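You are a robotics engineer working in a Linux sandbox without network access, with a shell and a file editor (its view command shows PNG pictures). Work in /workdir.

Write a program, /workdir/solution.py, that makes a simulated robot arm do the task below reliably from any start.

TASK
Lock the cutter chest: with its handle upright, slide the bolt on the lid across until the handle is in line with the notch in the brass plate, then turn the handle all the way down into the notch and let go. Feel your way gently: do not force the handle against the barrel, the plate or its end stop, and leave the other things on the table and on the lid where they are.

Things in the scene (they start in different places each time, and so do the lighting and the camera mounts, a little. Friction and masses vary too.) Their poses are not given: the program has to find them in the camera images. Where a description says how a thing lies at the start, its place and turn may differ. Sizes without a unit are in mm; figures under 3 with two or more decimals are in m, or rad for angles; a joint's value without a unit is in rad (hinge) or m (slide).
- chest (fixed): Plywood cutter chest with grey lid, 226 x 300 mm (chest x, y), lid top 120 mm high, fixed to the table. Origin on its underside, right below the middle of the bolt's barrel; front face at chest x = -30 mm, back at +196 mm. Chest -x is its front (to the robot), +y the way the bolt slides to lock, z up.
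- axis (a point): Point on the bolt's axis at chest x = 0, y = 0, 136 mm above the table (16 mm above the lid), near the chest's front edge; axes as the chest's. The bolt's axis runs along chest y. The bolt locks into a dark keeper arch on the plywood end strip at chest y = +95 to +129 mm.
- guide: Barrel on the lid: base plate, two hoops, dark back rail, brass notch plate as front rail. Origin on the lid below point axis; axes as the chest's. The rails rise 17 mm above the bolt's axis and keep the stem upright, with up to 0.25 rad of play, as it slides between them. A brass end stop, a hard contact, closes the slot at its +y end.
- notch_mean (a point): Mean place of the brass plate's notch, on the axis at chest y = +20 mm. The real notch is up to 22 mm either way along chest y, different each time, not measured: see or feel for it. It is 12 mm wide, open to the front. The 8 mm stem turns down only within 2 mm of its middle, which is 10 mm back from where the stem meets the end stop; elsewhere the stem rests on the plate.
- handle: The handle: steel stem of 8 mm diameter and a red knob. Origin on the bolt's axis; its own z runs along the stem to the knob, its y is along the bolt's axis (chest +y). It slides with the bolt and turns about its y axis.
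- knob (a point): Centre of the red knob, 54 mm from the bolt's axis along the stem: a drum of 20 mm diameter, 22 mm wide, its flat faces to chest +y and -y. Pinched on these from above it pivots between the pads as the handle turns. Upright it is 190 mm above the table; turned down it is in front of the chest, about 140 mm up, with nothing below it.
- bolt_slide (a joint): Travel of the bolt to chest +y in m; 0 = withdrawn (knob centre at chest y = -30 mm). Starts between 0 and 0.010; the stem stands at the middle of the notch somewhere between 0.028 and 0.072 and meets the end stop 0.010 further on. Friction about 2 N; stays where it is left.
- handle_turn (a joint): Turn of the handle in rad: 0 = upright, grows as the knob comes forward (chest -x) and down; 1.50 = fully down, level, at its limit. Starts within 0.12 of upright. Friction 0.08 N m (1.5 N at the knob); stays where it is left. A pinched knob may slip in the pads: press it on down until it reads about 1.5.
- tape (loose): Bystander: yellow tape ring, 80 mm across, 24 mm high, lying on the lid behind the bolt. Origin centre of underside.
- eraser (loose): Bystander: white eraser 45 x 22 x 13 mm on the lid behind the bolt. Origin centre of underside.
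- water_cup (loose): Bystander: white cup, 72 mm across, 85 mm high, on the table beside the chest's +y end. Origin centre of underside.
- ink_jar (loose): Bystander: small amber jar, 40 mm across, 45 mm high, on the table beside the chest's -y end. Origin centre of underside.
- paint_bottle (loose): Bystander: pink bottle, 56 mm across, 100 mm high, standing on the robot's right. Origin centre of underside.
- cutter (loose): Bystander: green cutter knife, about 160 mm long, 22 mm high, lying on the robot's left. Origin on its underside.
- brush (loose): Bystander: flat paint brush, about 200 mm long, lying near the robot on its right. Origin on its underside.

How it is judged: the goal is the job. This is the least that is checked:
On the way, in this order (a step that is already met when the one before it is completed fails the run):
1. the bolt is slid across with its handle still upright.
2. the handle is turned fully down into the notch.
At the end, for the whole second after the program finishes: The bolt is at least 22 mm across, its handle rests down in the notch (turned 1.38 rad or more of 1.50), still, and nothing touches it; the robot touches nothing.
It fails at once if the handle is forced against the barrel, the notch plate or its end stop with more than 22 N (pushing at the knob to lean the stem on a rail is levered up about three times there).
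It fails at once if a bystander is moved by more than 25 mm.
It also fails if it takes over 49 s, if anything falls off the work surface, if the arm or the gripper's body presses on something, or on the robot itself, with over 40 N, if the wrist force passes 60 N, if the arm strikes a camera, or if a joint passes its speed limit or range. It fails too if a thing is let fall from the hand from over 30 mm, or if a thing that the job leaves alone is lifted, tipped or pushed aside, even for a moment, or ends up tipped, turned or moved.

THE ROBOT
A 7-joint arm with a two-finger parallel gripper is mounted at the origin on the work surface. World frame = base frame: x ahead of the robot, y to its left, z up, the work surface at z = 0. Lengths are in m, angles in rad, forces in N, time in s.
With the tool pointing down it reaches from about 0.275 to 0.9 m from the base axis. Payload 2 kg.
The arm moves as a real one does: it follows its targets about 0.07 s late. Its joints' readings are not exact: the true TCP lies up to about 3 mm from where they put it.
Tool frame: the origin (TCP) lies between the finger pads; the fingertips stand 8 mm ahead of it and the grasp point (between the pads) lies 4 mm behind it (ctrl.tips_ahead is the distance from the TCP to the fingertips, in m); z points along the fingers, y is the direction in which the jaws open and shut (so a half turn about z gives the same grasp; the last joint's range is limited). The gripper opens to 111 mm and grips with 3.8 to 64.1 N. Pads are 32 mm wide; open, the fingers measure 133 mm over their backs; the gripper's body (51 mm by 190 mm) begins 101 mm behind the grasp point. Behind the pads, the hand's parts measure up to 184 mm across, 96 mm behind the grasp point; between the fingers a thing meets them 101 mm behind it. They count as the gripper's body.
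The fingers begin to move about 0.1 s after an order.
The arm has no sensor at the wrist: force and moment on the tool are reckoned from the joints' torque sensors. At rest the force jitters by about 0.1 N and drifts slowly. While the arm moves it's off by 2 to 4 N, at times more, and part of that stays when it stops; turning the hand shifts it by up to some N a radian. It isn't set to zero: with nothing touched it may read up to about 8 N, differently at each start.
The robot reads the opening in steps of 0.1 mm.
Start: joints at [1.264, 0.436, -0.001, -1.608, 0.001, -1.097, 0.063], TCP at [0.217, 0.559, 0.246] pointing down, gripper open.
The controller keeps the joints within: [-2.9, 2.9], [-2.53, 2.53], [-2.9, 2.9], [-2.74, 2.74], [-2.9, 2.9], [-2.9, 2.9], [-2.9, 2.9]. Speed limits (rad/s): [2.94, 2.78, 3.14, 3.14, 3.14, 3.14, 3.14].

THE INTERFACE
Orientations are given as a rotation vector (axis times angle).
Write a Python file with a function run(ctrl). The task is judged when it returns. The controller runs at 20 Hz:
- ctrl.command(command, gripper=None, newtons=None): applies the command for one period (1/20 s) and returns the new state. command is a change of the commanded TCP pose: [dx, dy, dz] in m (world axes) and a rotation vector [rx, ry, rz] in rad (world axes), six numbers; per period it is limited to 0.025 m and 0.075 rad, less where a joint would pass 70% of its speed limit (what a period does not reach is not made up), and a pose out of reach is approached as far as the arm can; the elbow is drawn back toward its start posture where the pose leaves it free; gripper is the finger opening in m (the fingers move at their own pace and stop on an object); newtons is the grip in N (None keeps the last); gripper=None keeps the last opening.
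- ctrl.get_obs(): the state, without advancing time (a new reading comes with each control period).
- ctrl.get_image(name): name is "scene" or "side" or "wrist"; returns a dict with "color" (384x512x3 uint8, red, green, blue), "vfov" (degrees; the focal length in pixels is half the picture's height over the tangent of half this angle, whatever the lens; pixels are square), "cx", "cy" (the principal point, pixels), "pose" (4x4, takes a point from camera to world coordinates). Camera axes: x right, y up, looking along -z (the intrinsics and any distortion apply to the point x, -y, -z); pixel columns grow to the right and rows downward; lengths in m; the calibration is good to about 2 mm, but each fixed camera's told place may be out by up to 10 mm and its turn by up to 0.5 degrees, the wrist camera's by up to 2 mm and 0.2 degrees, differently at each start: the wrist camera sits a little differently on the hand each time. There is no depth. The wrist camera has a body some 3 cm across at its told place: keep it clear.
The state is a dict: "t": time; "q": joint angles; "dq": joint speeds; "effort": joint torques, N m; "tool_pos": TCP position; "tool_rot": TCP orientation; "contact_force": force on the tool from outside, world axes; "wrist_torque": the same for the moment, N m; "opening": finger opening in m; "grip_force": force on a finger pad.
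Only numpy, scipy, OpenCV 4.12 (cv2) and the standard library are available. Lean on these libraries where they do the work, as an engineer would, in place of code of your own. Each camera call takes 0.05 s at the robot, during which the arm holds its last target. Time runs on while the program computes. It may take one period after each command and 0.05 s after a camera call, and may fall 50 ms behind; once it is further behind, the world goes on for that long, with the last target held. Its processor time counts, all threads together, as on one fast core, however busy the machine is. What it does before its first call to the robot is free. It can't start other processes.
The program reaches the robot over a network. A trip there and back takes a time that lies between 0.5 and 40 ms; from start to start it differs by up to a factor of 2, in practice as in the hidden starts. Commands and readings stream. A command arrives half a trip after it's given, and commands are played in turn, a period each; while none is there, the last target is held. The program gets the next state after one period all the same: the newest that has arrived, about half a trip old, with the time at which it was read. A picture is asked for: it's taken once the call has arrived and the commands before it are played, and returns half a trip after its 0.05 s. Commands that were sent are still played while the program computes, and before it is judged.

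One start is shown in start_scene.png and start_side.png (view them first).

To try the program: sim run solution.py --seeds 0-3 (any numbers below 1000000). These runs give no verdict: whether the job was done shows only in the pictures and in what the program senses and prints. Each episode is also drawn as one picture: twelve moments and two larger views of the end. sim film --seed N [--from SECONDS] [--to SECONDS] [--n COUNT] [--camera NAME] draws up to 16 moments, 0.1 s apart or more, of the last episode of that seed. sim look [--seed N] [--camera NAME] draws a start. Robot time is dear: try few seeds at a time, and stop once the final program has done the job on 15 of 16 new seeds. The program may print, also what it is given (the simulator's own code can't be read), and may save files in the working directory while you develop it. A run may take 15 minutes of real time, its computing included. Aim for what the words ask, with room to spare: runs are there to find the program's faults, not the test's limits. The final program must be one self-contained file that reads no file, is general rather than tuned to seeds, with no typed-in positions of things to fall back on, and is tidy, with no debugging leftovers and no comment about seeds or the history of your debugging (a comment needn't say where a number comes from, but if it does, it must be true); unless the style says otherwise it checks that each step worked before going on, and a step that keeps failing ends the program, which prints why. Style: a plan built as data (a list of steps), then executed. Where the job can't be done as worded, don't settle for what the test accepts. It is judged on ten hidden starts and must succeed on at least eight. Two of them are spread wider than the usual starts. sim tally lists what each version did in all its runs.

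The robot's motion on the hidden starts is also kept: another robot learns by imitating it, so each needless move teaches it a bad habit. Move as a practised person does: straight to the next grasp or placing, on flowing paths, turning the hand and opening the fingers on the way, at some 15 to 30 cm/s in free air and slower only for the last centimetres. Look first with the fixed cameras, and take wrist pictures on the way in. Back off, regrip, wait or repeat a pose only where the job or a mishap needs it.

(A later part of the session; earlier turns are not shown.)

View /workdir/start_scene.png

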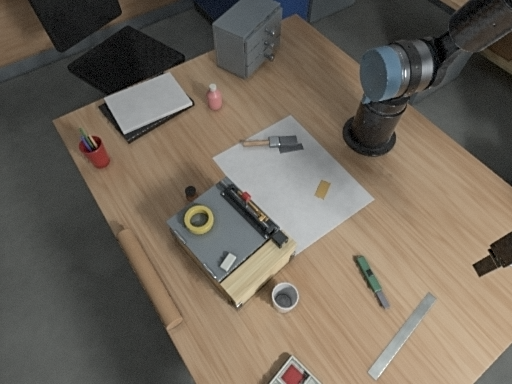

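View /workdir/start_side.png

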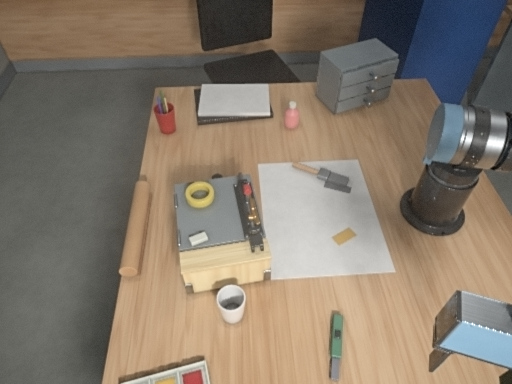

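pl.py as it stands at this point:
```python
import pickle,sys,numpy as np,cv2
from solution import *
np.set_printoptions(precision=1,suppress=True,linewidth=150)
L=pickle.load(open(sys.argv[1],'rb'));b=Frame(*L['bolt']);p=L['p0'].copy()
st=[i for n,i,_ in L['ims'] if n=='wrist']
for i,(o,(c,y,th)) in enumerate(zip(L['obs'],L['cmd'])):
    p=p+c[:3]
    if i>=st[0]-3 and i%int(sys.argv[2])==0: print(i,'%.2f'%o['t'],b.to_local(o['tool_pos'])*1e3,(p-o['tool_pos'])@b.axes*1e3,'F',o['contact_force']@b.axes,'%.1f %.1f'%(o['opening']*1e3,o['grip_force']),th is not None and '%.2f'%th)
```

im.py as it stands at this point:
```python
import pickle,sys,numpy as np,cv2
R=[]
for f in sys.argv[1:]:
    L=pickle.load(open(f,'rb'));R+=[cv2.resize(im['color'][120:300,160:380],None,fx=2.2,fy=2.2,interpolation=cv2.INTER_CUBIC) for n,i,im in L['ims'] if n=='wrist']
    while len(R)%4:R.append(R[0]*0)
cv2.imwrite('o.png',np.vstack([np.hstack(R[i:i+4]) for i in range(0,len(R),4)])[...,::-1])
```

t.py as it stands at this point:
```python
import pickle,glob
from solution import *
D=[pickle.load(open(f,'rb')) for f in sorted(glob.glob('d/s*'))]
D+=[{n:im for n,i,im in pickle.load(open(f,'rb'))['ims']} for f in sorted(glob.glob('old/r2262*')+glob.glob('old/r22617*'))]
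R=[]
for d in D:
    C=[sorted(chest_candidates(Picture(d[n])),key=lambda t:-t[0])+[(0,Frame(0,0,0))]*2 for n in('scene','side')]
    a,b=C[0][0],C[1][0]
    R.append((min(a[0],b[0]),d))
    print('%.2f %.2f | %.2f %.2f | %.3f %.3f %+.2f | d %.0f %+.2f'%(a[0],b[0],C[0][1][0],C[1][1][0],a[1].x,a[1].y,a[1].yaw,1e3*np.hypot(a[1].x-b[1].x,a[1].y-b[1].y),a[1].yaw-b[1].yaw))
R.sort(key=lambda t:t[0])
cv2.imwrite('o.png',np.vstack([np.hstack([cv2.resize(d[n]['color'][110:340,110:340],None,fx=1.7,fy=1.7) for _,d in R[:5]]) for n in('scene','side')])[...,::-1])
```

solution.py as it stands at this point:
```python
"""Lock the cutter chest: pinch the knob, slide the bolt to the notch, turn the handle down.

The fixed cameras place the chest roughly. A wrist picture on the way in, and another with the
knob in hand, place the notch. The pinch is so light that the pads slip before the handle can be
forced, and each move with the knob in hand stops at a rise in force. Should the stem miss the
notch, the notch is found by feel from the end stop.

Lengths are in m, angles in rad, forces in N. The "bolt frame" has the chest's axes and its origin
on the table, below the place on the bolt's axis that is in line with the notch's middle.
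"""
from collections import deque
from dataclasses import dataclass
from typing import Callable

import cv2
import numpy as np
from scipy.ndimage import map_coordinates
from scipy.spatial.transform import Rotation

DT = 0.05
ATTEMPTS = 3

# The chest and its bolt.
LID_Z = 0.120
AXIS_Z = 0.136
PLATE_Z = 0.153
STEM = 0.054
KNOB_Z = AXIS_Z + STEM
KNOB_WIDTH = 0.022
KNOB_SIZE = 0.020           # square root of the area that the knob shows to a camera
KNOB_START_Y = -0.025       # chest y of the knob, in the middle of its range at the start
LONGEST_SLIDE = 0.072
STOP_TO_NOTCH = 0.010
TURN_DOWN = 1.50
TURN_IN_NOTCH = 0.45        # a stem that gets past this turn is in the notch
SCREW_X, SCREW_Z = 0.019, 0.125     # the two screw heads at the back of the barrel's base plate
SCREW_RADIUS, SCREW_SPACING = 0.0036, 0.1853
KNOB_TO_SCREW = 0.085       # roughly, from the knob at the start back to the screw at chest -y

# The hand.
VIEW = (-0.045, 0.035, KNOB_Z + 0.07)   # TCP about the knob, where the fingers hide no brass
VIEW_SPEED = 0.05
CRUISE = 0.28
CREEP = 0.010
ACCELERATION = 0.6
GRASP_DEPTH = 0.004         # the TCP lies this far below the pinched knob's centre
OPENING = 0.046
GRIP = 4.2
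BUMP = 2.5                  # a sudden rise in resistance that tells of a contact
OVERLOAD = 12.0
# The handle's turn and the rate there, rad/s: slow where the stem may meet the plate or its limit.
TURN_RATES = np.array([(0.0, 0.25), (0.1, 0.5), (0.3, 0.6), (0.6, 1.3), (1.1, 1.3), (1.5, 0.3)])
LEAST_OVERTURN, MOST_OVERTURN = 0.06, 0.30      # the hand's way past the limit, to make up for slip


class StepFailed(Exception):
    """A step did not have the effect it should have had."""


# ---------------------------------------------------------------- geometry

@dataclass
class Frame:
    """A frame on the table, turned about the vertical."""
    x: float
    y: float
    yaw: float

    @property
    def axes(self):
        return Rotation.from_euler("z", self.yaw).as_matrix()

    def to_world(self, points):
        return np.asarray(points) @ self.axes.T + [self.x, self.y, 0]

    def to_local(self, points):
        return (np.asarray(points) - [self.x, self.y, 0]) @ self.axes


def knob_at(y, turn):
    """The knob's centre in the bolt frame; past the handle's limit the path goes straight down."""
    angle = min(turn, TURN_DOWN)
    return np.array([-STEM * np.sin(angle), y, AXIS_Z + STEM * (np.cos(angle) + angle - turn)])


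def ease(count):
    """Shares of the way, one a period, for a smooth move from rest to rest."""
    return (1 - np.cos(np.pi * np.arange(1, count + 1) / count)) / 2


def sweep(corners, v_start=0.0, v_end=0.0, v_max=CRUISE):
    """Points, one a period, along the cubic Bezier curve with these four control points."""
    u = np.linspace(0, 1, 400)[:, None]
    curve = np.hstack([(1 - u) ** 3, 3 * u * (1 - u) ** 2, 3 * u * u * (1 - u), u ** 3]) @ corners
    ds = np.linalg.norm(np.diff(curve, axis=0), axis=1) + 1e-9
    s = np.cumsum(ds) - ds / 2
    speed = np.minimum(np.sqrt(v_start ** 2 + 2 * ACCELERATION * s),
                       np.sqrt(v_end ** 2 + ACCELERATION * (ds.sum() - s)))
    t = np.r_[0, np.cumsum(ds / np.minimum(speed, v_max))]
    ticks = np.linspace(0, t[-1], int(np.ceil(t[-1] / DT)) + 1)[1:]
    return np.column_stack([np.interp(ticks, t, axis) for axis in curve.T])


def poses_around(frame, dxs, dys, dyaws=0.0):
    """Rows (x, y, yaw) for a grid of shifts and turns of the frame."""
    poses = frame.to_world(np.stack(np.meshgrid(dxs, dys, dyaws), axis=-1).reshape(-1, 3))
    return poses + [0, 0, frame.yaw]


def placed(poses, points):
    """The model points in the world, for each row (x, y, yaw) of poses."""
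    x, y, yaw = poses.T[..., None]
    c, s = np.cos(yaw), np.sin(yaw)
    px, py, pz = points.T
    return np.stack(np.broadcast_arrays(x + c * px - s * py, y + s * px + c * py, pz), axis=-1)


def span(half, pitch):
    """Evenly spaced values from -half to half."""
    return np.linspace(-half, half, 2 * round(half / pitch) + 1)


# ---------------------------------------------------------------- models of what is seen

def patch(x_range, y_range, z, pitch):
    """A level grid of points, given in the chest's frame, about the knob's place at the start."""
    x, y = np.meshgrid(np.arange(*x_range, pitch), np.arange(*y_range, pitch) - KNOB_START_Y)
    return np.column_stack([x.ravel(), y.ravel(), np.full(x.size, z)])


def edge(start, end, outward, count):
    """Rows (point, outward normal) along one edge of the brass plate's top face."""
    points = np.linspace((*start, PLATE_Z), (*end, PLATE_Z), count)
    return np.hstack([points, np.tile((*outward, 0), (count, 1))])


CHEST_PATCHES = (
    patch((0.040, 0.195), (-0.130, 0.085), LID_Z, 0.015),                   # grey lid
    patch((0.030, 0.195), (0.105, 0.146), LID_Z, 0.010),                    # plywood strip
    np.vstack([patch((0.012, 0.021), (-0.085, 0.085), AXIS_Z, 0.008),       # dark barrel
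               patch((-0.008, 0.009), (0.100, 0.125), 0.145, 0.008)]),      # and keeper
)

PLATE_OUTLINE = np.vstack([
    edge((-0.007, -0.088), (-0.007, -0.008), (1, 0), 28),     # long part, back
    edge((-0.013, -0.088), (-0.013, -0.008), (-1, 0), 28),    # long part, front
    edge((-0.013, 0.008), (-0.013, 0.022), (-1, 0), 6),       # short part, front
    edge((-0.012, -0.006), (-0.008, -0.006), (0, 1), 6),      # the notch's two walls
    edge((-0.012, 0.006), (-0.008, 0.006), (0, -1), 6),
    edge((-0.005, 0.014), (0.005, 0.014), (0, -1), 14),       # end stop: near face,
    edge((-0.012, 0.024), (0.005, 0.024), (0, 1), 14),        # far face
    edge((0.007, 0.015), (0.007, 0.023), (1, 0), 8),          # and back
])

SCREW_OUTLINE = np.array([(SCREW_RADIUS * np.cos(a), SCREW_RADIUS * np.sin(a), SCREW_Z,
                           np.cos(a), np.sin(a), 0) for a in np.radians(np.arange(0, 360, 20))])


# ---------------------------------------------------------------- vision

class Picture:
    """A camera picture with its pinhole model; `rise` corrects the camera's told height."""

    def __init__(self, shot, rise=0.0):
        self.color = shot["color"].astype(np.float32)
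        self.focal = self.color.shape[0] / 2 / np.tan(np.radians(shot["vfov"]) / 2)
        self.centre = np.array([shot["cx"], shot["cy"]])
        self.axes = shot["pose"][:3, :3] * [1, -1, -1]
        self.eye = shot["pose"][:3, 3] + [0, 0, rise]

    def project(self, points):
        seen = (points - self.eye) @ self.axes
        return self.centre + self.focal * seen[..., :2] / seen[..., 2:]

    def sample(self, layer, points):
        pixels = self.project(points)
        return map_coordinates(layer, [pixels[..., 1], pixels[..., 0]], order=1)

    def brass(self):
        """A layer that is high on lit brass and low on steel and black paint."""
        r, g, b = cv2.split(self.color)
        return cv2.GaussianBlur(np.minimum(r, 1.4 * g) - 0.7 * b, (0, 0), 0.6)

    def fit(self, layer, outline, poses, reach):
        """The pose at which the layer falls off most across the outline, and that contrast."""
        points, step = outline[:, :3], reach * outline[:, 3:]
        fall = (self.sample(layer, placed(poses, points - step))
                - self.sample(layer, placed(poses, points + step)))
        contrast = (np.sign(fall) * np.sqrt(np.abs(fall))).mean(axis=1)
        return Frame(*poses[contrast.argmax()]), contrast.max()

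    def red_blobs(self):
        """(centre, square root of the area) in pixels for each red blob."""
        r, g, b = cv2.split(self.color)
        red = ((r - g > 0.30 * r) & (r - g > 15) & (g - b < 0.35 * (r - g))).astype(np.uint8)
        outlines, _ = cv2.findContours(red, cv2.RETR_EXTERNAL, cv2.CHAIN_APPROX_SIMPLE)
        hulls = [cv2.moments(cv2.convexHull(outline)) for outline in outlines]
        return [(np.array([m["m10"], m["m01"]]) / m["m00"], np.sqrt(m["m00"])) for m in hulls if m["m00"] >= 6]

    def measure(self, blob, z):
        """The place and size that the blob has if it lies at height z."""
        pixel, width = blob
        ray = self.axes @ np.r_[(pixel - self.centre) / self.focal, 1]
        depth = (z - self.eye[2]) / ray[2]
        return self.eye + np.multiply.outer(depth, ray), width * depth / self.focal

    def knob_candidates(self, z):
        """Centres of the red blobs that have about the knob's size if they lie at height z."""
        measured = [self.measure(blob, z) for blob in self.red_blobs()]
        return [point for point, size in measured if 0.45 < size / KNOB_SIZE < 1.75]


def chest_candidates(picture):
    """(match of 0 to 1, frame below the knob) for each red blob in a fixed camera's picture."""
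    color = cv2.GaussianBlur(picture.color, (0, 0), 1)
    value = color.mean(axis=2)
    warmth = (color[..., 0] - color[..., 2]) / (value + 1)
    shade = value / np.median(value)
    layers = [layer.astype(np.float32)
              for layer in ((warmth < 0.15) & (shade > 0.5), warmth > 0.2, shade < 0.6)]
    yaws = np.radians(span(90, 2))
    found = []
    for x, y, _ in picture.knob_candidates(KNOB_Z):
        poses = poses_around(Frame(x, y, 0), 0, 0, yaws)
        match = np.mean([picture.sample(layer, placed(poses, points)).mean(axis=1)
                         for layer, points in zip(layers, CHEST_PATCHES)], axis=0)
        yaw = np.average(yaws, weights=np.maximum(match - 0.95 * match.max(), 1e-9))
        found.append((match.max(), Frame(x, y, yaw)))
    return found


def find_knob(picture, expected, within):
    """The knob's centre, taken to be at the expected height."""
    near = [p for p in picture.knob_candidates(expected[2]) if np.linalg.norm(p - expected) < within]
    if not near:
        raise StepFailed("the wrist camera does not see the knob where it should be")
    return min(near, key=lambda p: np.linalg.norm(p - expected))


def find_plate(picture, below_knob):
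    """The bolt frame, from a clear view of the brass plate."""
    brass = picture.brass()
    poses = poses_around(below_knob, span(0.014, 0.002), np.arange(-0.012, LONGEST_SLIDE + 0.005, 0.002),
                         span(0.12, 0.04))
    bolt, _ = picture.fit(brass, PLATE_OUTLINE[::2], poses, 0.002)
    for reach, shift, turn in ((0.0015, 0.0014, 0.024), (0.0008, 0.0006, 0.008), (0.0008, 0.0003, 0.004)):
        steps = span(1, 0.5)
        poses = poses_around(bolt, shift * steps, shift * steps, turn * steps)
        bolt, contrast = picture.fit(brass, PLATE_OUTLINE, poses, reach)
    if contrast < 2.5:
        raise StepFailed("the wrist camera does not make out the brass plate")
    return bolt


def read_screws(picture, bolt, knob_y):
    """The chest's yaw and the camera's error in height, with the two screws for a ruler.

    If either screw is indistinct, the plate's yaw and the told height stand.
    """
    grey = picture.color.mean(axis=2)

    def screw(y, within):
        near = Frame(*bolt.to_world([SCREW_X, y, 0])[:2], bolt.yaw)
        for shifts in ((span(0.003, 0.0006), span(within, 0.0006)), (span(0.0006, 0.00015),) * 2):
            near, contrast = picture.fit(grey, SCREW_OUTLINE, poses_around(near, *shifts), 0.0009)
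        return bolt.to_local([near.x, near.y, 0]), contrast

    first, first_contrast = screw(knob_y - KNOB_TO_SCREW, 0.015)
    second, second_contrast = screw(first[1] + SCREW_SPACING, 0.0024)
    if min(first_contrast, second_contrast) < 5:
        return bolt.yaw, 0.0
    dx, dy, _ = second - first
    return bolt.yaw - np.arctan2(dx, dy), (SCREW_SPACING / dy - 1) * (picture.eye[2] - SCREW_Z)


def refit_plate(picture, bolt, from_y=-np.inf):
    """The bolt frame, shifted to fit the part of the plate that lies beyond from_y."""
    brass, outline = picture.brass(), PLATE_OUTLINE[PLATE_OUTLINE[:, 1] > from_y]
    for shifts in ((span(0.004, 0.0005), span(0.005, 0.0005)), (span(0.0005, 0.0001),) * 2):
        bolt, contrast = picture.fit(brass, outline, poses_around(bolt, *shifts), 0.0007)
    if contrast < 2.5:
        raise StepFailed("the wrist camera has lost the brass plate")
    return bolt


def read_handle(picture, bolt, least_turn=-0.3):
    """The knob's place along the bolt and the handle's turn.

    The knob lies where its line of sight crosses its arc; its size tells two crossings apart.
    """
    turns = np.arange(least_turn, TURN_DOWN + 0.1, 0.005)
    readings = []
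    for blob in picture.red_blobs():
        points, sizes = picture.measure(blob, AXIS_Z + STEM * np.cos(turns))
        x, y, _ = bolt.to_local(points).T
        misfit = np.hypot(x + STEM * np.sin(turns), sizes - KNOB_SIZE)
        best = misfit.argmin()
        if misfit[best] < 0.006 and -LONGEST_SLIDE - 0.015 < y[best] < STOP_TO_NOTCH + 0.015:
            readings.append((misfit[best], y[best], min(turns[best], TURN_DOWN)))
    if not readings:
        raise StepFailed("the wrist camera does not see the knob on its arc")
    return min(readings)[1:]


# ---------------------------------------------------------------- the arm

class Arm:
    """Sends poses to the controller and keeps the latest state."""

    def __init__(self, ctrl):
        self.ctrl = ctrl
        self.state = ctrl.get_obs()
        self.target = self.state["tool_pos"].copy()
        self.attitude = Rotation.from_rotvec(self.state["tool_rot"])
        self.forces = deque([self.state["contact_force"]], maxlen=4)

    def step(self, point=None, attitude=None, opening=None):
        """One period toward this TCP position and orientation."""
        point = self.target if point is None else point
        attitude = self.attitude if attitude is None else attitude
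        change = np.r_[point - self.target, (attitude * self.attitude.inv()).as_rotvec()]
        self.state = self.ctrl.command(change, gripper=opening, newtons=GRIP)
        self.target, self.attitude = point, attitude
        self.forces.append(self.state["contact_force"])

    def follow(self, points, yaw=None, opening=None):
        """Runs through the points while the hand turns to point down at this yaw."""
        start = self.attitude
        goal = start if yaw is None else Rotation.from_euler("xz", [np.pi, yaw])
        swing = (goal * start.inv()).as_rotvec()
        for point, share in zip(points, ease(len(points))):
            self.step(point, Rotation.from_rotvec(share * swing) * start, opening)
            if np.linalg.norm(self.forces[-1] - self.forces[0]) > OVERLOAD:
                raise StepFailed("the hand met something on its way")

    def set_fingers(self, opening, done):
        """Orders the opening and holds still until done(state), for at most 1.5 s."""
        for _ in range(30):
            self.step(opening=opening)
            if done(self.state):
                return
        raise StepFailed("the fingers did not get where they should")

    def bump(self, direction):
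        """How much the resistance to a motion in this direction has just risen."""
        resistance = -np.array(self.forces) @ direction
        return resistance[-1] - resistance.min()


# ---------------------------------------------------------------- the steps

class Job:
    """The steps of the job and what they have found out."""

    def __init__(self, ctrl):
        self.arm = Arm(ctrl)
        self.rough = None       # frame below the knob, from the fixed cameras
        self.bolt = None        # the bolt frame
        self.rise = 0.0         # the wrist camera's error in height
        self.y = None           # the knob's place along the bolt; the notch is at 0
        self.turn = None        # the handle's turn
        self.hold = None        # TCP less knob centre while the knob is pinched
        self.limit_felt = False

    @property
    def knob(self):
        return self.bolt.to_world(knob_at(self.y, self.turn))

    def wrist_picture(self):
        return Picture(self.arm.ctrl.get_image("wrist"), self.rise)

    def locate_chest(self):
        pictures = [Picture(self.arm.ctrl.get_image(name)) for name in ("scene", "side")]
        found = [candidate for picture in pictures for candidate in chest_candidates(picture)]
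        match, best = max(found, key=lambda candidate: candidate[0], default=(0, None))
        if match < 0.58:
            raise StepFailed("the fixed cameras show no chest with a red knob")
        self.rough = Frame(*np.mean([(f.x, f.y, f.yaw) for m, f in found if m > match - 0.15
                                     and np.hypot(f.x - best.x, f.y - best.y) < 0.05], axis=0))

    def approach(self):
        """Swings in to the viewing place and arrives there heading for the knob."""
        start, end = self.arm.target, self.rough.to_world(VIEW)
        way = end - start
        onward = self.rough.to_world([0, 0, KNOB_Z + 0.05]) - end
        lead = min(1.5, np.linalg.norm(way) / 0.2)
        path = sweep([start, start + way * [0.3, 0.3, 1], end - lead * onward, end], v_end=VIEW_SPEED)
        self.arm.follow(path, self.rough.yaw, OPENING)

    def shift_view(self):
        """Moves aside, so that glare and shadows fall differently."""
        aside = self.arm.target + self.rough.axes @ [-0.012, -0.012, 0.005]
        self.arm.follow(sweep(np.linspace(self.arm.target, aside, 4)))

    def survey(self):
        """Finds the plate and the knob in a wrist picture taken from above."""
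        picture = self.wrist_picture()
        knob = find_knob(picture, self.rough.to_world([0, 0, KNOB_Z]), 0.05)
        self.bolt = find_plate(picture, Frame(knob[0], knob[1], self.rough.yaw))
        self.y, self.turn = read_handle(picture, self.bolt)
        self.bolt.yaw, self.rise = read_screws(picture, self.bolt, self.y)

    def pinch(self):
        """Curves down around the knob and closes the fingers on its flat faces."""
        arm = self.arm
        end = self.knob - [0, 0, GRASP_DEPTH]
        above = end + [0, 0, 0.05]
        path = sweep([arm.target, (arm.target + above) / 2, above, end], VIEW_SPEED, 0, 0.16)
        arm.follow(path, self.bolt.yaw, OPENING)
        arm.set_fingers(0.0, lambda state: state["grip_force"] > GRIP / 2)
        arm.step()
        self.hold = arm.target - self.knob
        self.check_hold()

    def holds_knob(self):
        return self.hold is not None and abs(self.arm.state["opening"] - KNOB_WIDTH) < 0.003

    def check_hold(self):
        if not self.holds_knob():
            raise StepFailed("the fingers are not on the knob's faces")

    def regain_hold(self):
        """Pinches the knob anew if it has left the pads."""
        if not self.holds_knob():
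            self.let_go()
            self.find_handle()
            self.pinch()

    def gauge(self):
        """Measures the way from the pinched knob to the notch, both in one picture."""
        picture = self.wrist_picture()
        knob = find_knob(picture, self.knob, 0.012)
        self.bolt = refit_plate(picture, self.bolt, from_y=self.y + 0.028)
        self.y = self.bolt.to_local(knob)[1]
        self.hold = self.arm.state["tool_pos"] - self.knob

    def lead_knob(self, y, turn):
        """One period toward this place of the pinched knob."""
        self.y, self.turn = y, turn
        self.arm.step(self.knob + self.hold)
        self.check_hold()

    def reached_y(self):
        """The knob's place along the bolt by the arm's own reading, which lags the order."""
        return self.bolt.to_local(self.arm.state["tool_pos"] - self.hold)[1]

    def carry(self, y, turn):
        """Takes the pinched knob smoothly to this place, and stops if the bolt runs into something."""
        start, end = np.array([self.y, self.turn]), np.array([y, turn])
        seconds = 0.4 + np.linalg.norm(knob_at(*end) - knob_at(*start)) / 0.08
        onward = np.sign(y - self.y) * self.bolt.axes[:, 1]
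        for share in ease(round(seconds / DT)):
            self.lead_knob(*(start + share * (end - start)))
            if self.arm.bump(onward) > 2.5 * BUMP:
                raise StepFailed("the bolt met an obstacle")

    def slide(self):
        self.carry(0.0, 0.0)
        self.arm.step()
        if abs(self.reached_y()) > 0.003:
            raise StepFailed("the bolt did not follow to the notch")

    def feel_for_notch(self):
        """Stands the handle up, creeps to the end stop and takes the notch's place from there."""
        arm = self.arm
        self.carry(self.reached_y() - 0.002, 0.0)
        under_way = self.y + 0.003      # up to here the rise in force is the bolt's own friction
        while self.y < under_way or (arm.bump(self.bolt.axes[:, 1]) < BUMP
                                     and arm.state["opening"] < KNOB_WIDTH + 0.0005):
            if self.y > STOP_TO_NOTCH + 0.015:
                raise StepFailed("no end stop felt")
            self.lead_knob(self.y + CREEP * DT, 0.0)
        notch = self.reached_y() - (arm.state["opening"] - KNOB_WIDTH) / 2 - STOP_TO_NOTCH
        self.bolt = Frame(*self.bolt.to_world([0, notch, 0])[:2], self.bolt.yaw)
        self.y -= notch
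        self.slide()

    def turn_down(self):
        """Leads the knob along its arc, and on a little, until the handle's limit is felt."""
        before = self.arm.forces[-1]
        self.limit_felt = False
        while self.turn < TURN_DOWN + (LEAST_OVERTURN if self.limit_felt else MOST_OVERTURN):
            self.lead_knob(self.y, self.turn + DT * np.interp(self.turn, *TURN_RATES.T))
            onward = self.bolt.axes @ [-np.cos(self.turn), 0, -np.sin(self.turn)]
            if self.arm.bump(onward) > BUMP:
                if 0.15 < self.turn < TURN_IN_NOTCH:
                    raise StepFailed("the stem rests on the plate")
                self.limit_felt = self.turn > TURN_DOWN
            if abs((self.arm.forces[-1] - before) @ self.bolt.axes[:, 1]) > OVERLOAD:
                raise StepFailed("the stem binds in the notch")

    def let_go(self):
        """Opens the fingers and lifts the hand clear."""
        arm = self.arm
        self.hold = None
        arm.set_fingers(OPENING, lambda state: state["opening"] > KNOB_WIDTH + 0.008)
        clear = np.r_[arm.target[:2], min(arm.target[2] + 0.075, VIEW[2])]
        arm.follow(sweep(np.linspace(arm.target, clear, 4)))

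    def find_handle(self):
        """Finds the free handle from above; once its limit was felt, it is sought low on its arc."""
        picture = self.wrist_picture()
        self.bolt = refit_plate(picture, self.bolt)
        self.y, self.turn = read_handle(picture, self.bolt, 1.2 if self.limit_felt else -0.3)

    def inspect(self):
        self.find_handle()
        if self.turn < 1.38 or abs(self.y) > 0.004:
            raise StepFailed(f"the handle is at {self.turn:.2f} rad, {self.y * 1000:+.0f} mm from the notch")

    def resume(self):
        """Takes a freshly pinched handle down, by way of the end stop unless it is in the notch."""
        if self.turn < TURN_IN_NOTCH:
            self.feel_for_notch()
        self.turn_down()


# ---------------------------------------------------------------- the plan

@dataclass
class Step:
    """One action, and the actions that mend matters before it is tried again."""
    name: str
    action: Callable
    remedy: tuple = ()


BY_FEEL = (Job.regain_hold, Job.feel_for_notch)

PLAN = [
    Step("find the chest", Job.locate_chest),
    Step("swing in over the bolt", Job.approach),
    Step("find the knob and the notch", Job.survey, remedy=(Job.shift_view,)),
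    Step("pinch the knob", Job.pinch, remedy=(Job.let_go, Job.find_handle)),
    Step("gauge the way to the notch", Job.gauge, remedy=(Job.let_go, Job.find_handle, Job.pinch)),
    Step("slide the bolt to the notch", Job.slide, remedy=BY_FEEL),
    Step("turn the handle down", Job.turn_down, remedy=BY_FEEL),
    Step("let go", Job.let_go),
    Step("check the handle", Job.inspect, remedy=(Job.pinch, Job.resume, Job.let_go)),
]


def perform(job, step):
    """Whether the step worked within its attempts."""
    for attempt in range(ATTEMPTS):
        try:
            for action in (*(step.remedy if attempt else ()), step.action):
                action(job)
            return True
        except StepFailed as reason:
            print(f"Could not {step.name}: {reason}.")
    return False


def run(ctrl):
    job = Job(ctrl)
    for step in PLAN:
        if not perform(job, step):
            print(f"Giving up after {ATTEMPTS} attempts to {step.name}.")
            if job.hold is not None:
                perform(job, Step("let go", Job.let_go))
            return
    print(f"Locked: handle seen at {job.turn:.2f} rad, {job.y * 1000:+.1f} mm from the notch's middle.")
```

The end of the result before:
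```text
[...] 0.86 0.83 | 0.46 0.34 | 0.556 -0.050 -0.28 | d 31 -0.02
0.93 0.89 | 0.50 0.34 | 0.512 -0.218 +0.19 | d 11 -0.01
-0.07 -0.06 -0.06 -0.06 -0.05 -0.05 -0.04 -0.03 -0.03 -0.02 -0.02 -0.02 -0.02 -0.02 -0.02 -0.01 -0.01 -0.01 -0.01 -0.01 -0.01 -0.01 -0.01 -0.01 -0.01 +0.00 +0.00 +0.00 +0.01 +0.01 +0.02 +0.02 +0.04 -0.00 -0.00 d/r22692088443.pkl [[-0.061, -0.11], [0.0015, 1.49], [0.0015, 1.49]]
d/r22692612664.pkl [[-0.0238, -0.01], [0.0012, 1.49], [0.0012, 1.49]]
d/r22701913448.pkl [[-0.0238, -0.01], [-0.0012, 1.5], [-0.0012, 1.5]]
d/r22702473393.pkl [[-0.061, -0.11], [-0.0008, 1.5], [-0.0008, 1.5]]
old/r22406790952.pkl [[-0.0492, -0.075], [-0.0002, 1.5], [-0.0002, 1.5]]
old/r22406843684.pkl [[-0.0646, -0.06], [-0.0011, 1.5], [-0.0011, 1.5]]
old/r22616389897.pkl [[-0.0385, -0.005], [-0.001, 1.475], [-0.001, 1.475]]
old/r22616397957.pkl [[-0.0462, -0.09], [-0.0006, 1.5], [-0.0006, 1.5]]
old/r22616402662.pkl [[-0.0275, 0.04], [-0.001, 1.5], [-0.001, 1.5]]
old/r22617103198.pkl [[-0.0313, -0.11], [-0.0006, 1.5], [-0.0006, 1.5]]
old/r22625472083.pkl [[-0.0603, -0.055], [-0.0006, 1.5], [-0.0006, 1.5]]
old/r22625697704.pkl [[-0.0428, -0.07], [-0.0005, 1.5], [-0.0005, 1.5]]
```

```bash
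cd /workdir; mv d/r* old/; sed -i 's/onward = np.sign(y - self.y) \* self.bolt.axes\[:, 1\]/toward_stop = y > self.y/; s/if self.arm.bump(onward) > 2.5 \* BUMP:/if toward_stop and self.arm.bump(self.bolt.axes[:, 1]) > JAM:/; s/match < 0.58/match < 0.54/' solution.py
sed -i 's/^OVERLOAD = 12.0/JAM = 6.0                   # the same while the bolt slides at full speed\nOVERLOAD = 12.0/' solution.py
cat > inj2.txt <<'E'

def once(i,fn):
    a=PLAN[i].action; st=[0]
    def g(s):
        st[0]+=1
        return fn(s,a) if st[0]==1 else a(s)
    PLAN[i].action=g
def boom(s,a): raise StepFailed('injected')
def short(s,a):
    s.carry(0,0.3); s.carry(0,1.05)
once(2,boom); once(4,boom); once(6,short)
E
cp inj.txt inj1.txt; sed -i 's/PLAN\[6\].remedy=(f,)/PLAN[5].remedy=PLAN[6].remedy=(Job.regain_hold,f)/' inj1.txt
for e in 0.007:13 0.015:14; do (cat solution.py; echo "ERR=${e%:*}"; cat inj1.txt wrap.txt) > dev.py; sim run dev.py --seeds ${e#*:}; done
cat solution.py inj2.txt wrap.txt > dev.py; sim run dev.py --seeds 15
```

```text
seed 13: ran (12.85 s)
  peaks (forces smoothed over 0.04 s; joint_speed as a share of its limit): {'wrist_N': 8.62, 'joint_speed': 0.19}
  printed:
    Could not turn the handle down: the stem rests on the plate.
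    feel at 0.26285781908434935
    felt notch -0.00033710450109508943
    Locked: handle seen at 1.50 rad, -1.3 mm from the notch's middle.
    d/r22827648055.pkl
seed 13 drawn, picture: /workdir/pics/film_49_13.png
1 run
seed 14: ran (10.48 s)
  peaks (forces smoothed over 0.04 s; joint_speed as a share of its limit): {'wrist_N': 11.84, 'joint_speed': 0.2}
  printed:
    Could not slide the bolt to the notch: the bolt met an obstacle.
    feel at 0.0996856104946625
    felt notch -0.07689402925436571
    Could not turn the handle down: the stem rests on the plate.
    feel at 0.3217274961754945
    Could not turn the handle down: the fingers are not on the knob's faces.
    Could not turn the handle down: the wrist camera has lost the brass plate.
    Giving up after 3 attempts to turn the handle down.
    d/r22835765381.pkl
seed 14 drawn, picture: /workdir/pics/film_50_14.png
1 run
seed 15: ran (14.72 s)
  peaks (forces smoothed over 0.04 s; joint_speed as a share of its limit): {'wrist_N': 7.83, 'joint_speed': 0.17}
  printed:
    Could not find the knob and the notch: injected.
    Could not gauge the way to the notch: injected.
    Could not check the handle: the handle is at 1.01 rad, +0 mm from the notch.
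    Locked: handle seen at 1.50 rad, +1.5 mm from the notch's middle.
    d/r22846413393.pkl
seed 15 drawn, picture: /workdir/pics/film_51_15.png
1 run
```

```bash
cd /workdir; python3 pl.py d/r22835765381.pkl 1 | cut -c1-120 | sed -n 20,125p; python3 im.py d/r22835765381.pkl
```

View /workdir/o.png

```text
72 3.88 [ -4.6  20.6 191.6] [ 0.  -0.6 -3.9] F [ 2.6  1.2 -0.6] 46.0 0.0 0.10
73 3.92 [ -4.5  20.6 189.2] [-0.1 -0.6 -2.9] F [ 2.6  1.8 -0.4] 46.0 0.0 0.10
74 3.98 [ -4.4  20.6 187.5] [-0.2 -0.6 -1.8] F [ 2.4  1.3 -0.2] 46.0 0.0 0.10
75 4.03 [ -4.4  20.5 186.5] [-0.2 -0.5 -0.7] F [2.2 1.4 0. ] 46.0 0.0 0.10
76 4.08 [ -4.4  20.4 185.9] [-0.2 -0.4 -0.2] F [ 2.4  1.5 -0.3] 46.0 0.0 0.10
77 4.12 [ -4.5  20.3 185.5] [-0.1 -0.3  0.2] F [2.5 1.6 0.1] 43.9 0.0 0.10
78 4.17 [ -4.4  20.2 185.3] [-0.2 -0.2  0.4] F [ 2.5  1.5 -0. ] 34.3 0.0 0.10
79 4.22 [ -4.4  20.3 185.3] [-0.2 -0.3  0.4] F [2.8 8.  1.4] 22.0 10.9 0.10
80 4.28 [ -4.4  20.2 185.3] [-0.2 -0.2  0.4] F [ 2.7  1.6 -1.7] 22.0 4.2 0.10
81 4.40 [ -4.4  20.2 185.4] [ 0.   0.3 -0. ] F [ 3.4  1.2 -5. ] 22.0 4.2 0.10
82 4.45 [ -4.4  20.2 185.3] [0.2 0.2 0. ] F [ 3.4  1.6 -2. ] 22.0 4.2 0.10
83 4.50 [ -4.4  20.2 185.3] [ 0.6 -0.   0.1] F [2.2 1.3 0. ] 22.0 4.2 0.09
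84 4.55 [ -4.3  20.2 185.3] [ 1.3 -0.3  0.1] F [ 0.7  1.6 -0.2] 22.0 4.2 0.07
85 4.60 [ -4.3  20.2 185.3] [ 2.1 -0.7  0.2] F [0.1 1.7 2.9] 22.0 4.2 0.06
86 4.65 [ -4.1  20.2 185.3] [ 2.9 -1.   0.2] F [-0.5  2.6  1.9] 22.0 4.2 0.04
87 4.70 [ -3.4  20.2 185.5] [ 3.  -1.4  0.1] F [-0.2  2.8 -3.4] 22.0 4.2 0.02
88 4.75 [ -2.3  20.1 185.6] [ 2.6 -1.6 -0. ] F [ 0.1  3.8 -3.5] 22.0 4.2 0.01
89 4.80 [ -1.1  19.7 185.7] [ 2.  -1.5 -0.1] F [-0.   3.9 -3.3] 22.0 4.2 0.00
90 4.85 [ -0.2  19.2 185.8] [ 1.1 -1.  -0.2] F [ 0.1  3.4 -2.1] 22.0 4.2 0.00
91 4.90 [  0.5  18.7 185.8] [ 0.4  0.  -0.2] F [ 0.3  3.3 -1.1] 22.0 4.2 0.00
92 4.95 [  0.8  18.4 185.8] [ 0.2  0.8 -0.2] F [-0.1  3.3  1.4] 22.0 4.2 0.00
93 5.00 [  1.   18.4 185.7] [-0.1  1.3 -0.1] F [0.  2.9 4. ] 22.0 4.2 0.00
94 5.05 [  1.3  18.4 185.7] [-0.3  1.8 -0.2] F [0.  1.1 1.6] 22.0 4.2 0.00
95 5.10 [  1.5  18.5 185.7] [-0.5  2.2 -0.1] F [ 0.1 -0.5  1.7] 22.0 4.2 0.00
96 5.15 [  1.6  18.8 185.7] [-0.6  2.5 -0.1] F [ 0.6 -1.   1.3] 22.0 4.2 0.00
97 5.20 [  1.6  19.4 185.7] [-0.6  1.5 -0.2] F [ 1.1 -1.2  0.7] 22.0 4.2 0.00
98 5.25 [  1.6  20.1 185.8] [-0.6  0.1 -0.2] F [ 1.6 -0.8 -0.1] 22.0 4.2 0.00
99 5.30 [  1.6  20.4 185.8] [-0.6 -1.4 -0.2] F [ 1.  -0.5 -0.6] 22.0 4.2 0.00
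100 5.35 [  1.6  20.3 185.7] [-0.6 -2.7 -0.1] F [1.2 2.8 3.6] 22.0 4.2 0.00
101 5.40 [  1.6  19.8 185.7] [-0.6 -3.9 -0.1] F [1.2 3.2 5.2] 22.0 4.2 0.00
102 5.45 [  1.5  18.6 185.8] [-0.6 -4.5 -0.2] F [ 2.2  3.2 -1.2] 22.0 4.2 0.00
103 5.50 [  1.5  17.  185.8] [-0.5 -4.6 -0.2] F [ 2.9  3.2 -3.5] 22.0 4.2 0.00
104 5.55 [  1.5  15.  185.8] [-0.5 -4.1 -0.2] F [ 3.2  2.8 -4.3] 22.0 4.2 0.00
105 5.60 [  1.4  12.9 185.8] [-0.4 -3.1 -0.2] F [ 3.4  2.9 -4.1] 22.0 4.2 0.00
106 5.65 [  1.3  11.4 185.8] [-0.4 -2.4 -0.2] F [ 4.1  9.7 -0.2] 22.4 4.1 0.00
107 5.70 [  1.3  11.  185.7] [-0.3 -2.2 -0.1] F [3.  9.4 2.3] 23.3 4.2 0.00
108 5.75 [  1.3  10.8 185.7] [-0.3 -2.  -0.1] F [2.7 9.4 3.5] 23.7 4.2 0.00
109 5.80 [  1.3  10.6 185.6] [-0.4 -1.8 -0. ] F [2.3 9.1 6.9] 24.0 4.2 0.00
110 5.85 [  1.3  10.5 185.5] [-0.4 -1.7  0. ] F [1.9 9.1 6.6] 24.3 4.2 0.00
111 5.90 [  1.4  10.5 185.5] [-0.4 -1.8  0.1] F [1.4 9.1 6.4] 24.3 4.2 0.00
112 5.95 [  1.4  10.6 185.4] [-0.5 -1.8  0.1] F [1.1 8.9 6.4] 24.2 4.2 0.00
113 6.00 [  1.5  10.6 185.5] [-0.5 -1.8  0.1] F [0.8 8.9 6. ] 24.2 4.2 0.00
114 6.05 [  1.5  10.6 185.4] [-0.5 -1.8  0.1] F [1.1 8.9 6.1] 24.0 4.2 0.00
115 6.10 [  1.5  10.7 185.5] [-0.5 -1.9  0.1] F [1.4 8.9 5.7] 24.0 4.2 0.00
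116 6.15 [  1.5  10.7 185.5] [-0.5 -1.9  0.1] F [1.4 8.9 5.7] 23.9 4.2 0.00
117 6.20 [  1.5  10.7 185.5] [-0.5 -2.   0.1] F [1.6 8.9 5.6] 23.8 4.2 0.00
118 6.25 [  1.5  10.8 185.5] [-1.2 -2.   0.1] F [1.7 8.8 5.6] 23.8 4.2 0.01
119 6.30 [  1.4  10.8 185.5] [-1.9 -2.1  0.1] F [2.9 8.9 6. ] 23.7 4.2 0.03
120 6.35 [  1.4  10.8 185.5] [-2.7 -2.   0.1] F [4.  8.9 5.7] 23.7 4.2 0.04
121 6.40 [  1.2  10.8 185.5] [-3.4 -2.   0. ] F [4.8 8.8 4.4] 23.7 4.2 0.06
122 6.45 [  0.7  10.8 185.5] [-4.  -2.1 -0. ] F [5.5 8.8 2.7] 23.5 4.2 0.08
123 6.50 [ -0.3  11.  185.3] [-4.3 -2.2 -0. ] F [5.3 8.5 2.2] 23.3 4.2 0.10
124 6.55 [ -1.5  11.  185.2] [-4.4 -2.3 -0. ] F [5.5 8.7 2.1] 23.2 4.2 0.13
125 6.60 [ -2.8  11.1 185. ] [-4.5 -2.3 -0.1] F [5.1 8.7 1.8] 23.2 4.2 0.15
126 6.65 [ -4.2  11.1 184.8] [-4.5 -2.3 -0.1] F [5.6 9.  1.9] 23.2 4.2 0.18
127 6.70 [ -5.7  11.1 184.5] [-4.5 -2.3 -0.1] F [5.8 9.4 1.6] 23.2 4.2 0.21
128 6.75 [ -7.1  11.1 184.3] [-4.4 -2.3 -0.2] F [5.7 9.7 1.2] 23.2 4.2 0.23
129 6.80 [ -8.6  11.1 184. ] [-4.4 -2.3 -0.2] F [5.6 9.2 1.1] 23.2 4.2 0.26
130 6.85 [ -9.7  11.  183.7] [-4.9 -2.2 -0.4] F [7.3 9.3 2.6] 23.4 4.2 0.29
131 6.90 [-10.1  10.7 183.6] [-6.  -2.  -0.8] F [8.6 9.2 3. ] 24.0 4.2 0.32
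132 6.95 [-10.6  10.5 183.5] [-5.2 -1.8 -0.6] F [9.8 9.3 3.4] 24.4 4.2 0.32
133 7.00 [-11.1  10.5 183.4] [-3.9 -1.7 -0.3] F [10.8  9.1  0.7] 24.5 4.2 0.30
134 7.05 [-11.1  10.6 183.5] [-2.6 -1.9  0.1] F [ 9.   9.1 -1.2] 24.2 4.2 0.27
135 7.10 [-11.   10.9 183.5] [-0.9 -2.1  0.5] F [ 8.  9. -5.] 23.7 4.2 0.24
136 7.15 [-10.7  11.4 183.6] [ 0.9 -2.7  0.9] F [ 6.2  8.8 -6.6] 22.6 4.2 0.20
137 7.20 [-10.3  11.7 183.8] [ 2.6 -3.   1.1] F [ 3.8  7.3 -6.9] 22.0 4.2 0.16
138 7.25 [ -9.5  11.7 184. ] [ 4.1 -3.   1.2] F [ 1.   7.8 -5.6] 22.0 4.2 0.12
139 7.30 [ -8.5  11.7 184.2] [ 5.1 -3.   1.2] F [-0.3  8.3 -2.9] 22.0 4.2 0.08
140 7.35 [ -6.7  11.7 184.5] [ 5.2 -2.9  1. ] F [-0.8  8.7 -1.2] 22.0 4.2 0.05
141 7.40 [ -4.6  11.6 184.7] [ 4.4 -2.9  0.8] F [-0.9  9.1 -0.6] 22.1 4.2 0.02
142 7.45 [ -2.6  11.6 184.9] [ 3.3 -2.8  0.7] F [-0.9  9.  -0.5] 22.2 4.2 0.01
143 7.50 [ -1.1  11.6 184.9] [ 2.1 -2.8  0.7] F [-0.6  9.1  0.3] 22.1 4.2 0.00
144 7.55 [ -0.2  11.6 184.9] [ 1.2 -2.3  0.7] F [-0.6  9.3  0.8] 22.1 4.2 0.00
145 7.60 [  0.1  11.6 184.9] [ 0.9 -1.9  0.7] F [-1.   9.4  1.2] 22.1 4.2 0.00
146 7.65 [  0.2  11.7 184.9] [ 0.8 -1.4  0.7] F [-1.1  8.4  1.5] 22.0 4.2 0.00
147 7.70 [  0.3  11.7 184.9] [ 0.7 -1.   0.7] F [-0.9  7.5  1.6] 22.0 4.2 0.00
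148 7.75 [  0.3  11.7 184.9] [ 0.7 -0.5  0.7] F [-0.2  6.4  0.8] 22.0 4.2 0.00
149 7.80 [  0.3  11.8 184.9] [ 0.7 -0.   0.7] F [-0.5  5.3  0.1] 22.0 4.2 0.00
150 7.85 [  0.3  11.8 184.9] [ 0.7 -0.3  0.7] F [-0.4  4.2 -0.7] 22.0 4.2 0.00
151 7.90 [  0.3  11.8 184.9] [ 0.7 -1.   0.6] F [-0.6  3.8 -1.8] 22.0 4.2 0.00
152 7.95 [  0.3  11.8 185. ] [ 0.7 -2.1  0.6] F [-0.7  4.8 -2.3] 22.0 4.2 0.00
153 8.00 [  0.3  11.6 184.9] [ 0.7 -3.4  0.7] F [-0.2  8.5  1.3] 22.0 4.2 0.00
154 8.05 [  0.3  11.3 184.9] [ 0.7 -4.5  0.6] F [-0.2  9.3  0.2] 22.7 4.2 0.00
155 8.10 [  0.3  10.5 185. ] [ 0.7 -5.2  0.6] F [ 0.5  9.7 -5.4] 24.3 4.2 0.00
156 8.15 [  0.3   9.2 185. ] [ 0.7 -5.4  0.6] F [ 0.9  9.9 -5.1] 26.7 4.2 0.00
157 8.20 [  0.2   7.8 185. ] [ 0.7 -4.   0.6] F [ 1.4 10.  -4.8] 29.5 4.2 0.00
158 8.25 [  0.2   6.6 185. ] [ 0.8 -2.7  0.6] F [ 0.8  9.4 -3.3] 32.0 4.2 0.00
159 8.30 [  0.3   5.5 185.1] [ 0.7 -1.6  1.5] F [ 1.8  2.4 -2.3] 34.9 0.0 0.00
160 8.35 [  0.8   3.3 185.7] [0.2 0.5 3.3] F [ 2.   1.6 -0.6] 41.8 0.0 0.00
161 8.40 [  1.3   2.6 186.7] [-0.3  1.3  6.2] F [ 1.8  1.6 -1.1] 44.5 0.0 0.00
162 8.45 [  1.    2.7 188.8] [-0.   1.2  9.5] F [ 1.8  1.9 -1.5] 45.5 0.0 0.00
163 8.50 [  0.6   3.1 192.7] [ 0.4  0.8 12.5] F [ 2.2  1.8 -1.3] 45.9 0.0 0.00
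164 8.55 [  0.5   3.4 198.5] [ 0.5  0.4 15. ] F [ 2.1  1.3 -1.9] 46.0 0.0 0.00
165 8.60 [  0.7   3.6 206.1] [ 0.3  0.3 15.3] F [ 2.5  1.2 -1.5] 46.0 0.0 0.00
166 8.65 [  1.1   3.5 214.9] [-0.1  0.3 13.6] F [ 2.   1.3 -0.7] 46.0 0.0 0.00
167 8.70 [  1.6   3.3 223.8] [-0.6  0.6 11.2] F [ 2.3  1.2 -0.1] 46.0 0.0 0.00
168 8.75 [  1.9   3.1 231.8] [-1.   0.8  8.9] F [ 2.6  1.  -0.6] 46.0 0.0 0.00
169 8.80 [  2.    3.1 238.6] [-1.   0.8  7.1] F [ 2.5  1.2 -1. ] 46.0 0.0 0.00
170 8.85 [  1.9   3.2 244.1] [-0.9  0.7  5.8] F [ 2.1  1.9 -0.8] 46.0 0.0 0.00
171 8.90 [  1.7   3.3 248.5] [-0.7  0.5  4.9] F [ 2.2  1.6 -1.3] 46.0 0.0 0.00
172 8.95 [  1.5   3.5 252. ] [-0.5  0.4  4.1] F [ 2.8  1.8 -1.9] 46.0 0.0 0.00
173 9.00 [  1.3   3.6 254.8] [-0.4  0.3  3.3] F [ 2.5  1.3 -1.9] 46.0 0.0 0.00
174 9.05 [  1.2   3.6 257. ] [-0.3  0.2  2.4] F [ 2.7  1.  -1.5] 46.0 0.0 0.00
175 9.10 [  1.2   3.7 258.6] [-0.2  0.2  1.4] F [ 2.7  0.9 -1.2] 46.0 0.0 0.00
```

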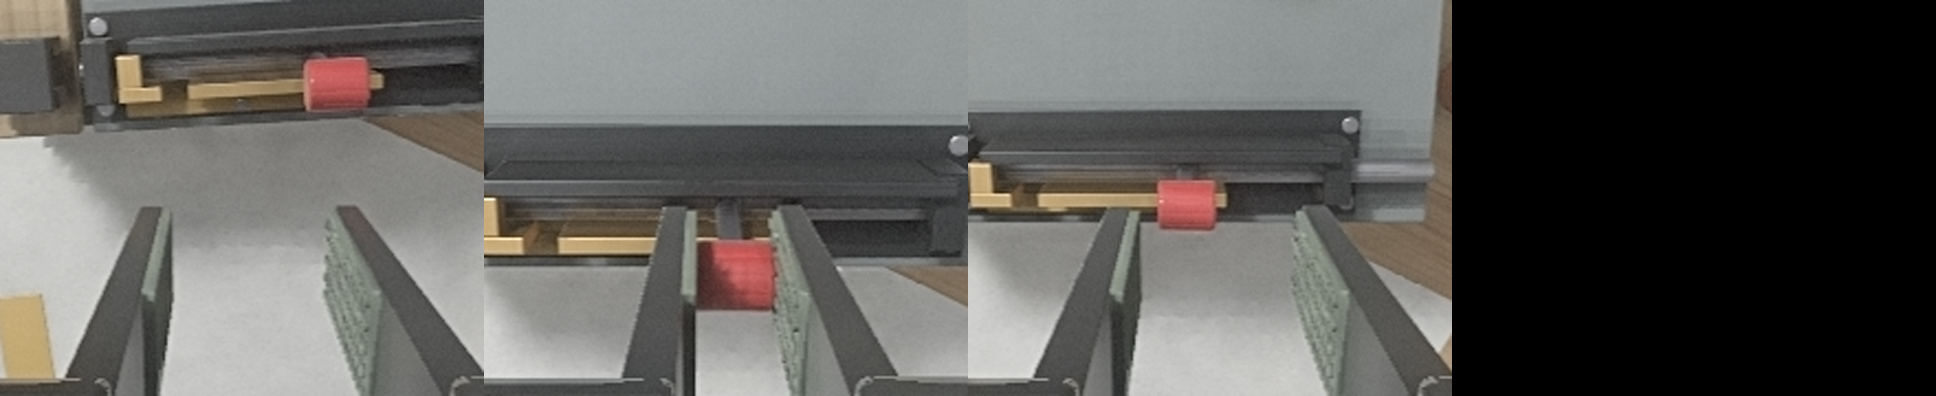

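```bash
cd /workdir; mv d/r* old/; python3 - <<'E'
s=open('solution.py').read()
def rep(a,b):
    global s
    assert s.count(a)==1,a
    s=s.replace(a,b)
def between(a,b,new):
    global s
    i=s.index(a);j=s.index(b,i);s=s[:i]+new+s[j:]
between("    def bump(","# ------------------------------------------------------------",'''    def forget_forces(self):
        """Starts the record of forces afresh, so that the last move's jolts are no bump."""
        self.forces.extend([self.state["contact_force"]] * self.forces.maxlen)

    def bump(self, direction):
        """How much the resistance to a motion in this direction has just risen."""
        resistance = -np.array(self.forces) @ direction
        return resistance[-1] - resistance.min()


''')
rep('''        swing = (goal * start.inv()).as_rotvec()
''','''        swing = (goal * start.inv()).as_rotvec()
        self.forget_forces()
''')
between("        toward_stop =","    def slide",'''        under_way = self.reached_y() + BREAKAWAY
        for share in ease(round(seconds / DT)):
            self.lead_knob(*(start + share * (end - start)))
            if self.reached_y() < under_way:
                self.arm.forget_forces()
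            elif self.arm.bump(self.bolt.axes[:, 1]) > JAM:
                raise StepFailed("the bolt met an obstacle")

''')
between("        under_way = self.y + 0.003","        notch = self",'''        under_way = self.reached_y() + BREAKAWAY
        arm.forget_forces()
        while arm.bump(self.bolt.axes[:, 1]) < BUMP and arm.state["opening"] < KNOB_WIDTH + 0.0005:
            if self.y > STOP_TO_NOTCH + 0.015:
                raise StepFailed("no end stop felt")
            self.lead_knob(self.y + CREEP * DT, 0.0)
            if self.reached_y() < under_way:
                arm.forget_forces()
''')
rep("self.reached_y() - 0.002, 0.0","self.reached_y() - 0.003, 0.0")
rep("OVERLOAD = 12.0\n","OVERLOAD = 12.0\nBREAKAWAY = 0.001           # over this first bit of a slide the force rises by friction alone\n")
rep("JAM = 6.0 ","JAM = 4.5 ")
open('solution.py','w').write(s)
E
for e in 0.015:14 -0.006:16 0.005:17; do (cat solution.py; echo "ERR=${e%:*}"; cat inj1.txt wrap.txt) > dev.py; sim run dev.py --seeds ${e#*:}; done
cat > bm.py <<'E'
import pickle,glob,sys
from solution import *
for f in sorted(sum((glob.glob(a) for a in sys.argv[1:]),[])):
    L=pickle.load(open(f,'rb'));b=Frame(*L['bolt']);i0=[i for n,i,_ in L['ims'] if n=='wrist'][1]
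    F=np.array([o['contact_force'] for o in L['obs']])@b.axes;Y=np.array([b.to_local(o['tool_pos'])[1] for o in L['obs']]);th=np.array([c[2] or 0 for c in L['cmd']]);ie=th.argmax()
    def bump(i,d,lo=0): r=-F[max(i-3,lo):i+1]@d;return r[-1]-r.min()
    it=[i for i in range(i0,ie) if th[i]>.13][0];iu=[i for i in range(i0,ie) if Y[i]>Y[i0]+.001][0]
    on=lambda i:np.array([-np.cos(th[i]),0,-np.sin(th[i])])
    print(f,'slide %.1f plate-zone %.1f  1.5-1.54 %.1f limit %.1f thmax %.2f air %.1f'%(max(bump(i,[0,1,0],iu-1) for i in range(iu,it)),max(bump(i,on(i)) for i in range(it,ie) if .15<th[i]<.45),max(bump(i,on(i)) for i in range(it,ie) if 1.5<th[i]<1.54),max(bump(i,on(i)) for i in (ie-1,ie,ie+1)),th.max(),np.linalg.norm(F[3:i0-5]-F[:i0-8],axis=1).max()))
E
python3 bm.py 'old/r2261*' 'old/r2262*'
```

```text
seed 14: ran (8.13 s)
  peaks (forces smoothed over 0.04 s; joint_speed as a share of its limit): {'wrist_N': 9.63, 'joint_speed': 0.2}
  printed:
    Could not slide the bolt to the notch: the bolt met an obstacle.
    feel at 0.0028058334845816324
    Could not slide the bolt to the notch: the fingers are not on the knob's faces.
    Could not slide the bolt to the notch: the wrist camera has lost the brass plate.
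    Giving up after 3 attempts to slide the bolt to the notch.
    d/r22879322987.pkl
seed 14 drawn, picture: /workdir/pics/film_52_14.png
1 run
seed 16: ran (16.13 s)
  peaks (forces smoothed over 0.04 s; joint_speed as a share of its limit): {'wrist_N': 9.07, 'joint_speed': 0.18}
  printed:
    Could not turn the handle down: the stem rests on the plate.
    feel at 0.29192926456145807
    Could not turn the handle down: the bolt did not follow to the notch.
    feel at 0.0
    felt notch -0.006018947888009573
    Locked: handle seen at 1.50 rad, -0.8 mm from the notch's middle.
    d/r22890497955.pkl
seed 16 drawn, picture: /workdir/pics/film_53_16.png
1 run
seed 17: ran (13.12 s)
  peaks (forces smoothed over 0.04 s; joint_speed as a share of its limit): {'wrist_N': 8.24, 'joint_speed': 0.19}
  printed:
    Could not turn the handle down: the stem rests on the plate.
    feel at 0.29192926456145807
    felt notch -0.0004140870989600542
    Locked: handle seen at 1.50 rad, -0.8 mm from the notch's middle.
    d/r22900219451.pkl
seed 17 drawn, picture: /workdir/pics/film_54_17.png
1 run
old/r22616389897.pkl slide 0.9 plate-zone 0.8  1.5-1.54 0.6 limit 5.8 thmax 1.59 air 2.9
old/r22616397957.pkl slide 0.8 plate-zone 0.7  1.5-1.54 0.1 limit 5.6 thmax 1.58 air 2.9
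old/r22616402662.pkl slide 1.0 plate-zone 1.2  1.5-1.54 0.5 limit 5.2 thmax 1.59 air 2.9
old/r22617103198.pkl slide 0.6 plate-zone 0.7  1.5-1.54 0.0 limit 5.2 thmax 1.58 air 2.8
old/r22625472083.pkl slide 1.5 plate-zone 1.0  1.5-1.54 0.3 limit 3.8 thmax 1.58 air 2.5
old/r22625697704.pkl slide 1.1 plate-zone 1.2  1.5-1.54 0.4 limit 4.4 thmax 1.59 air 2.9
```

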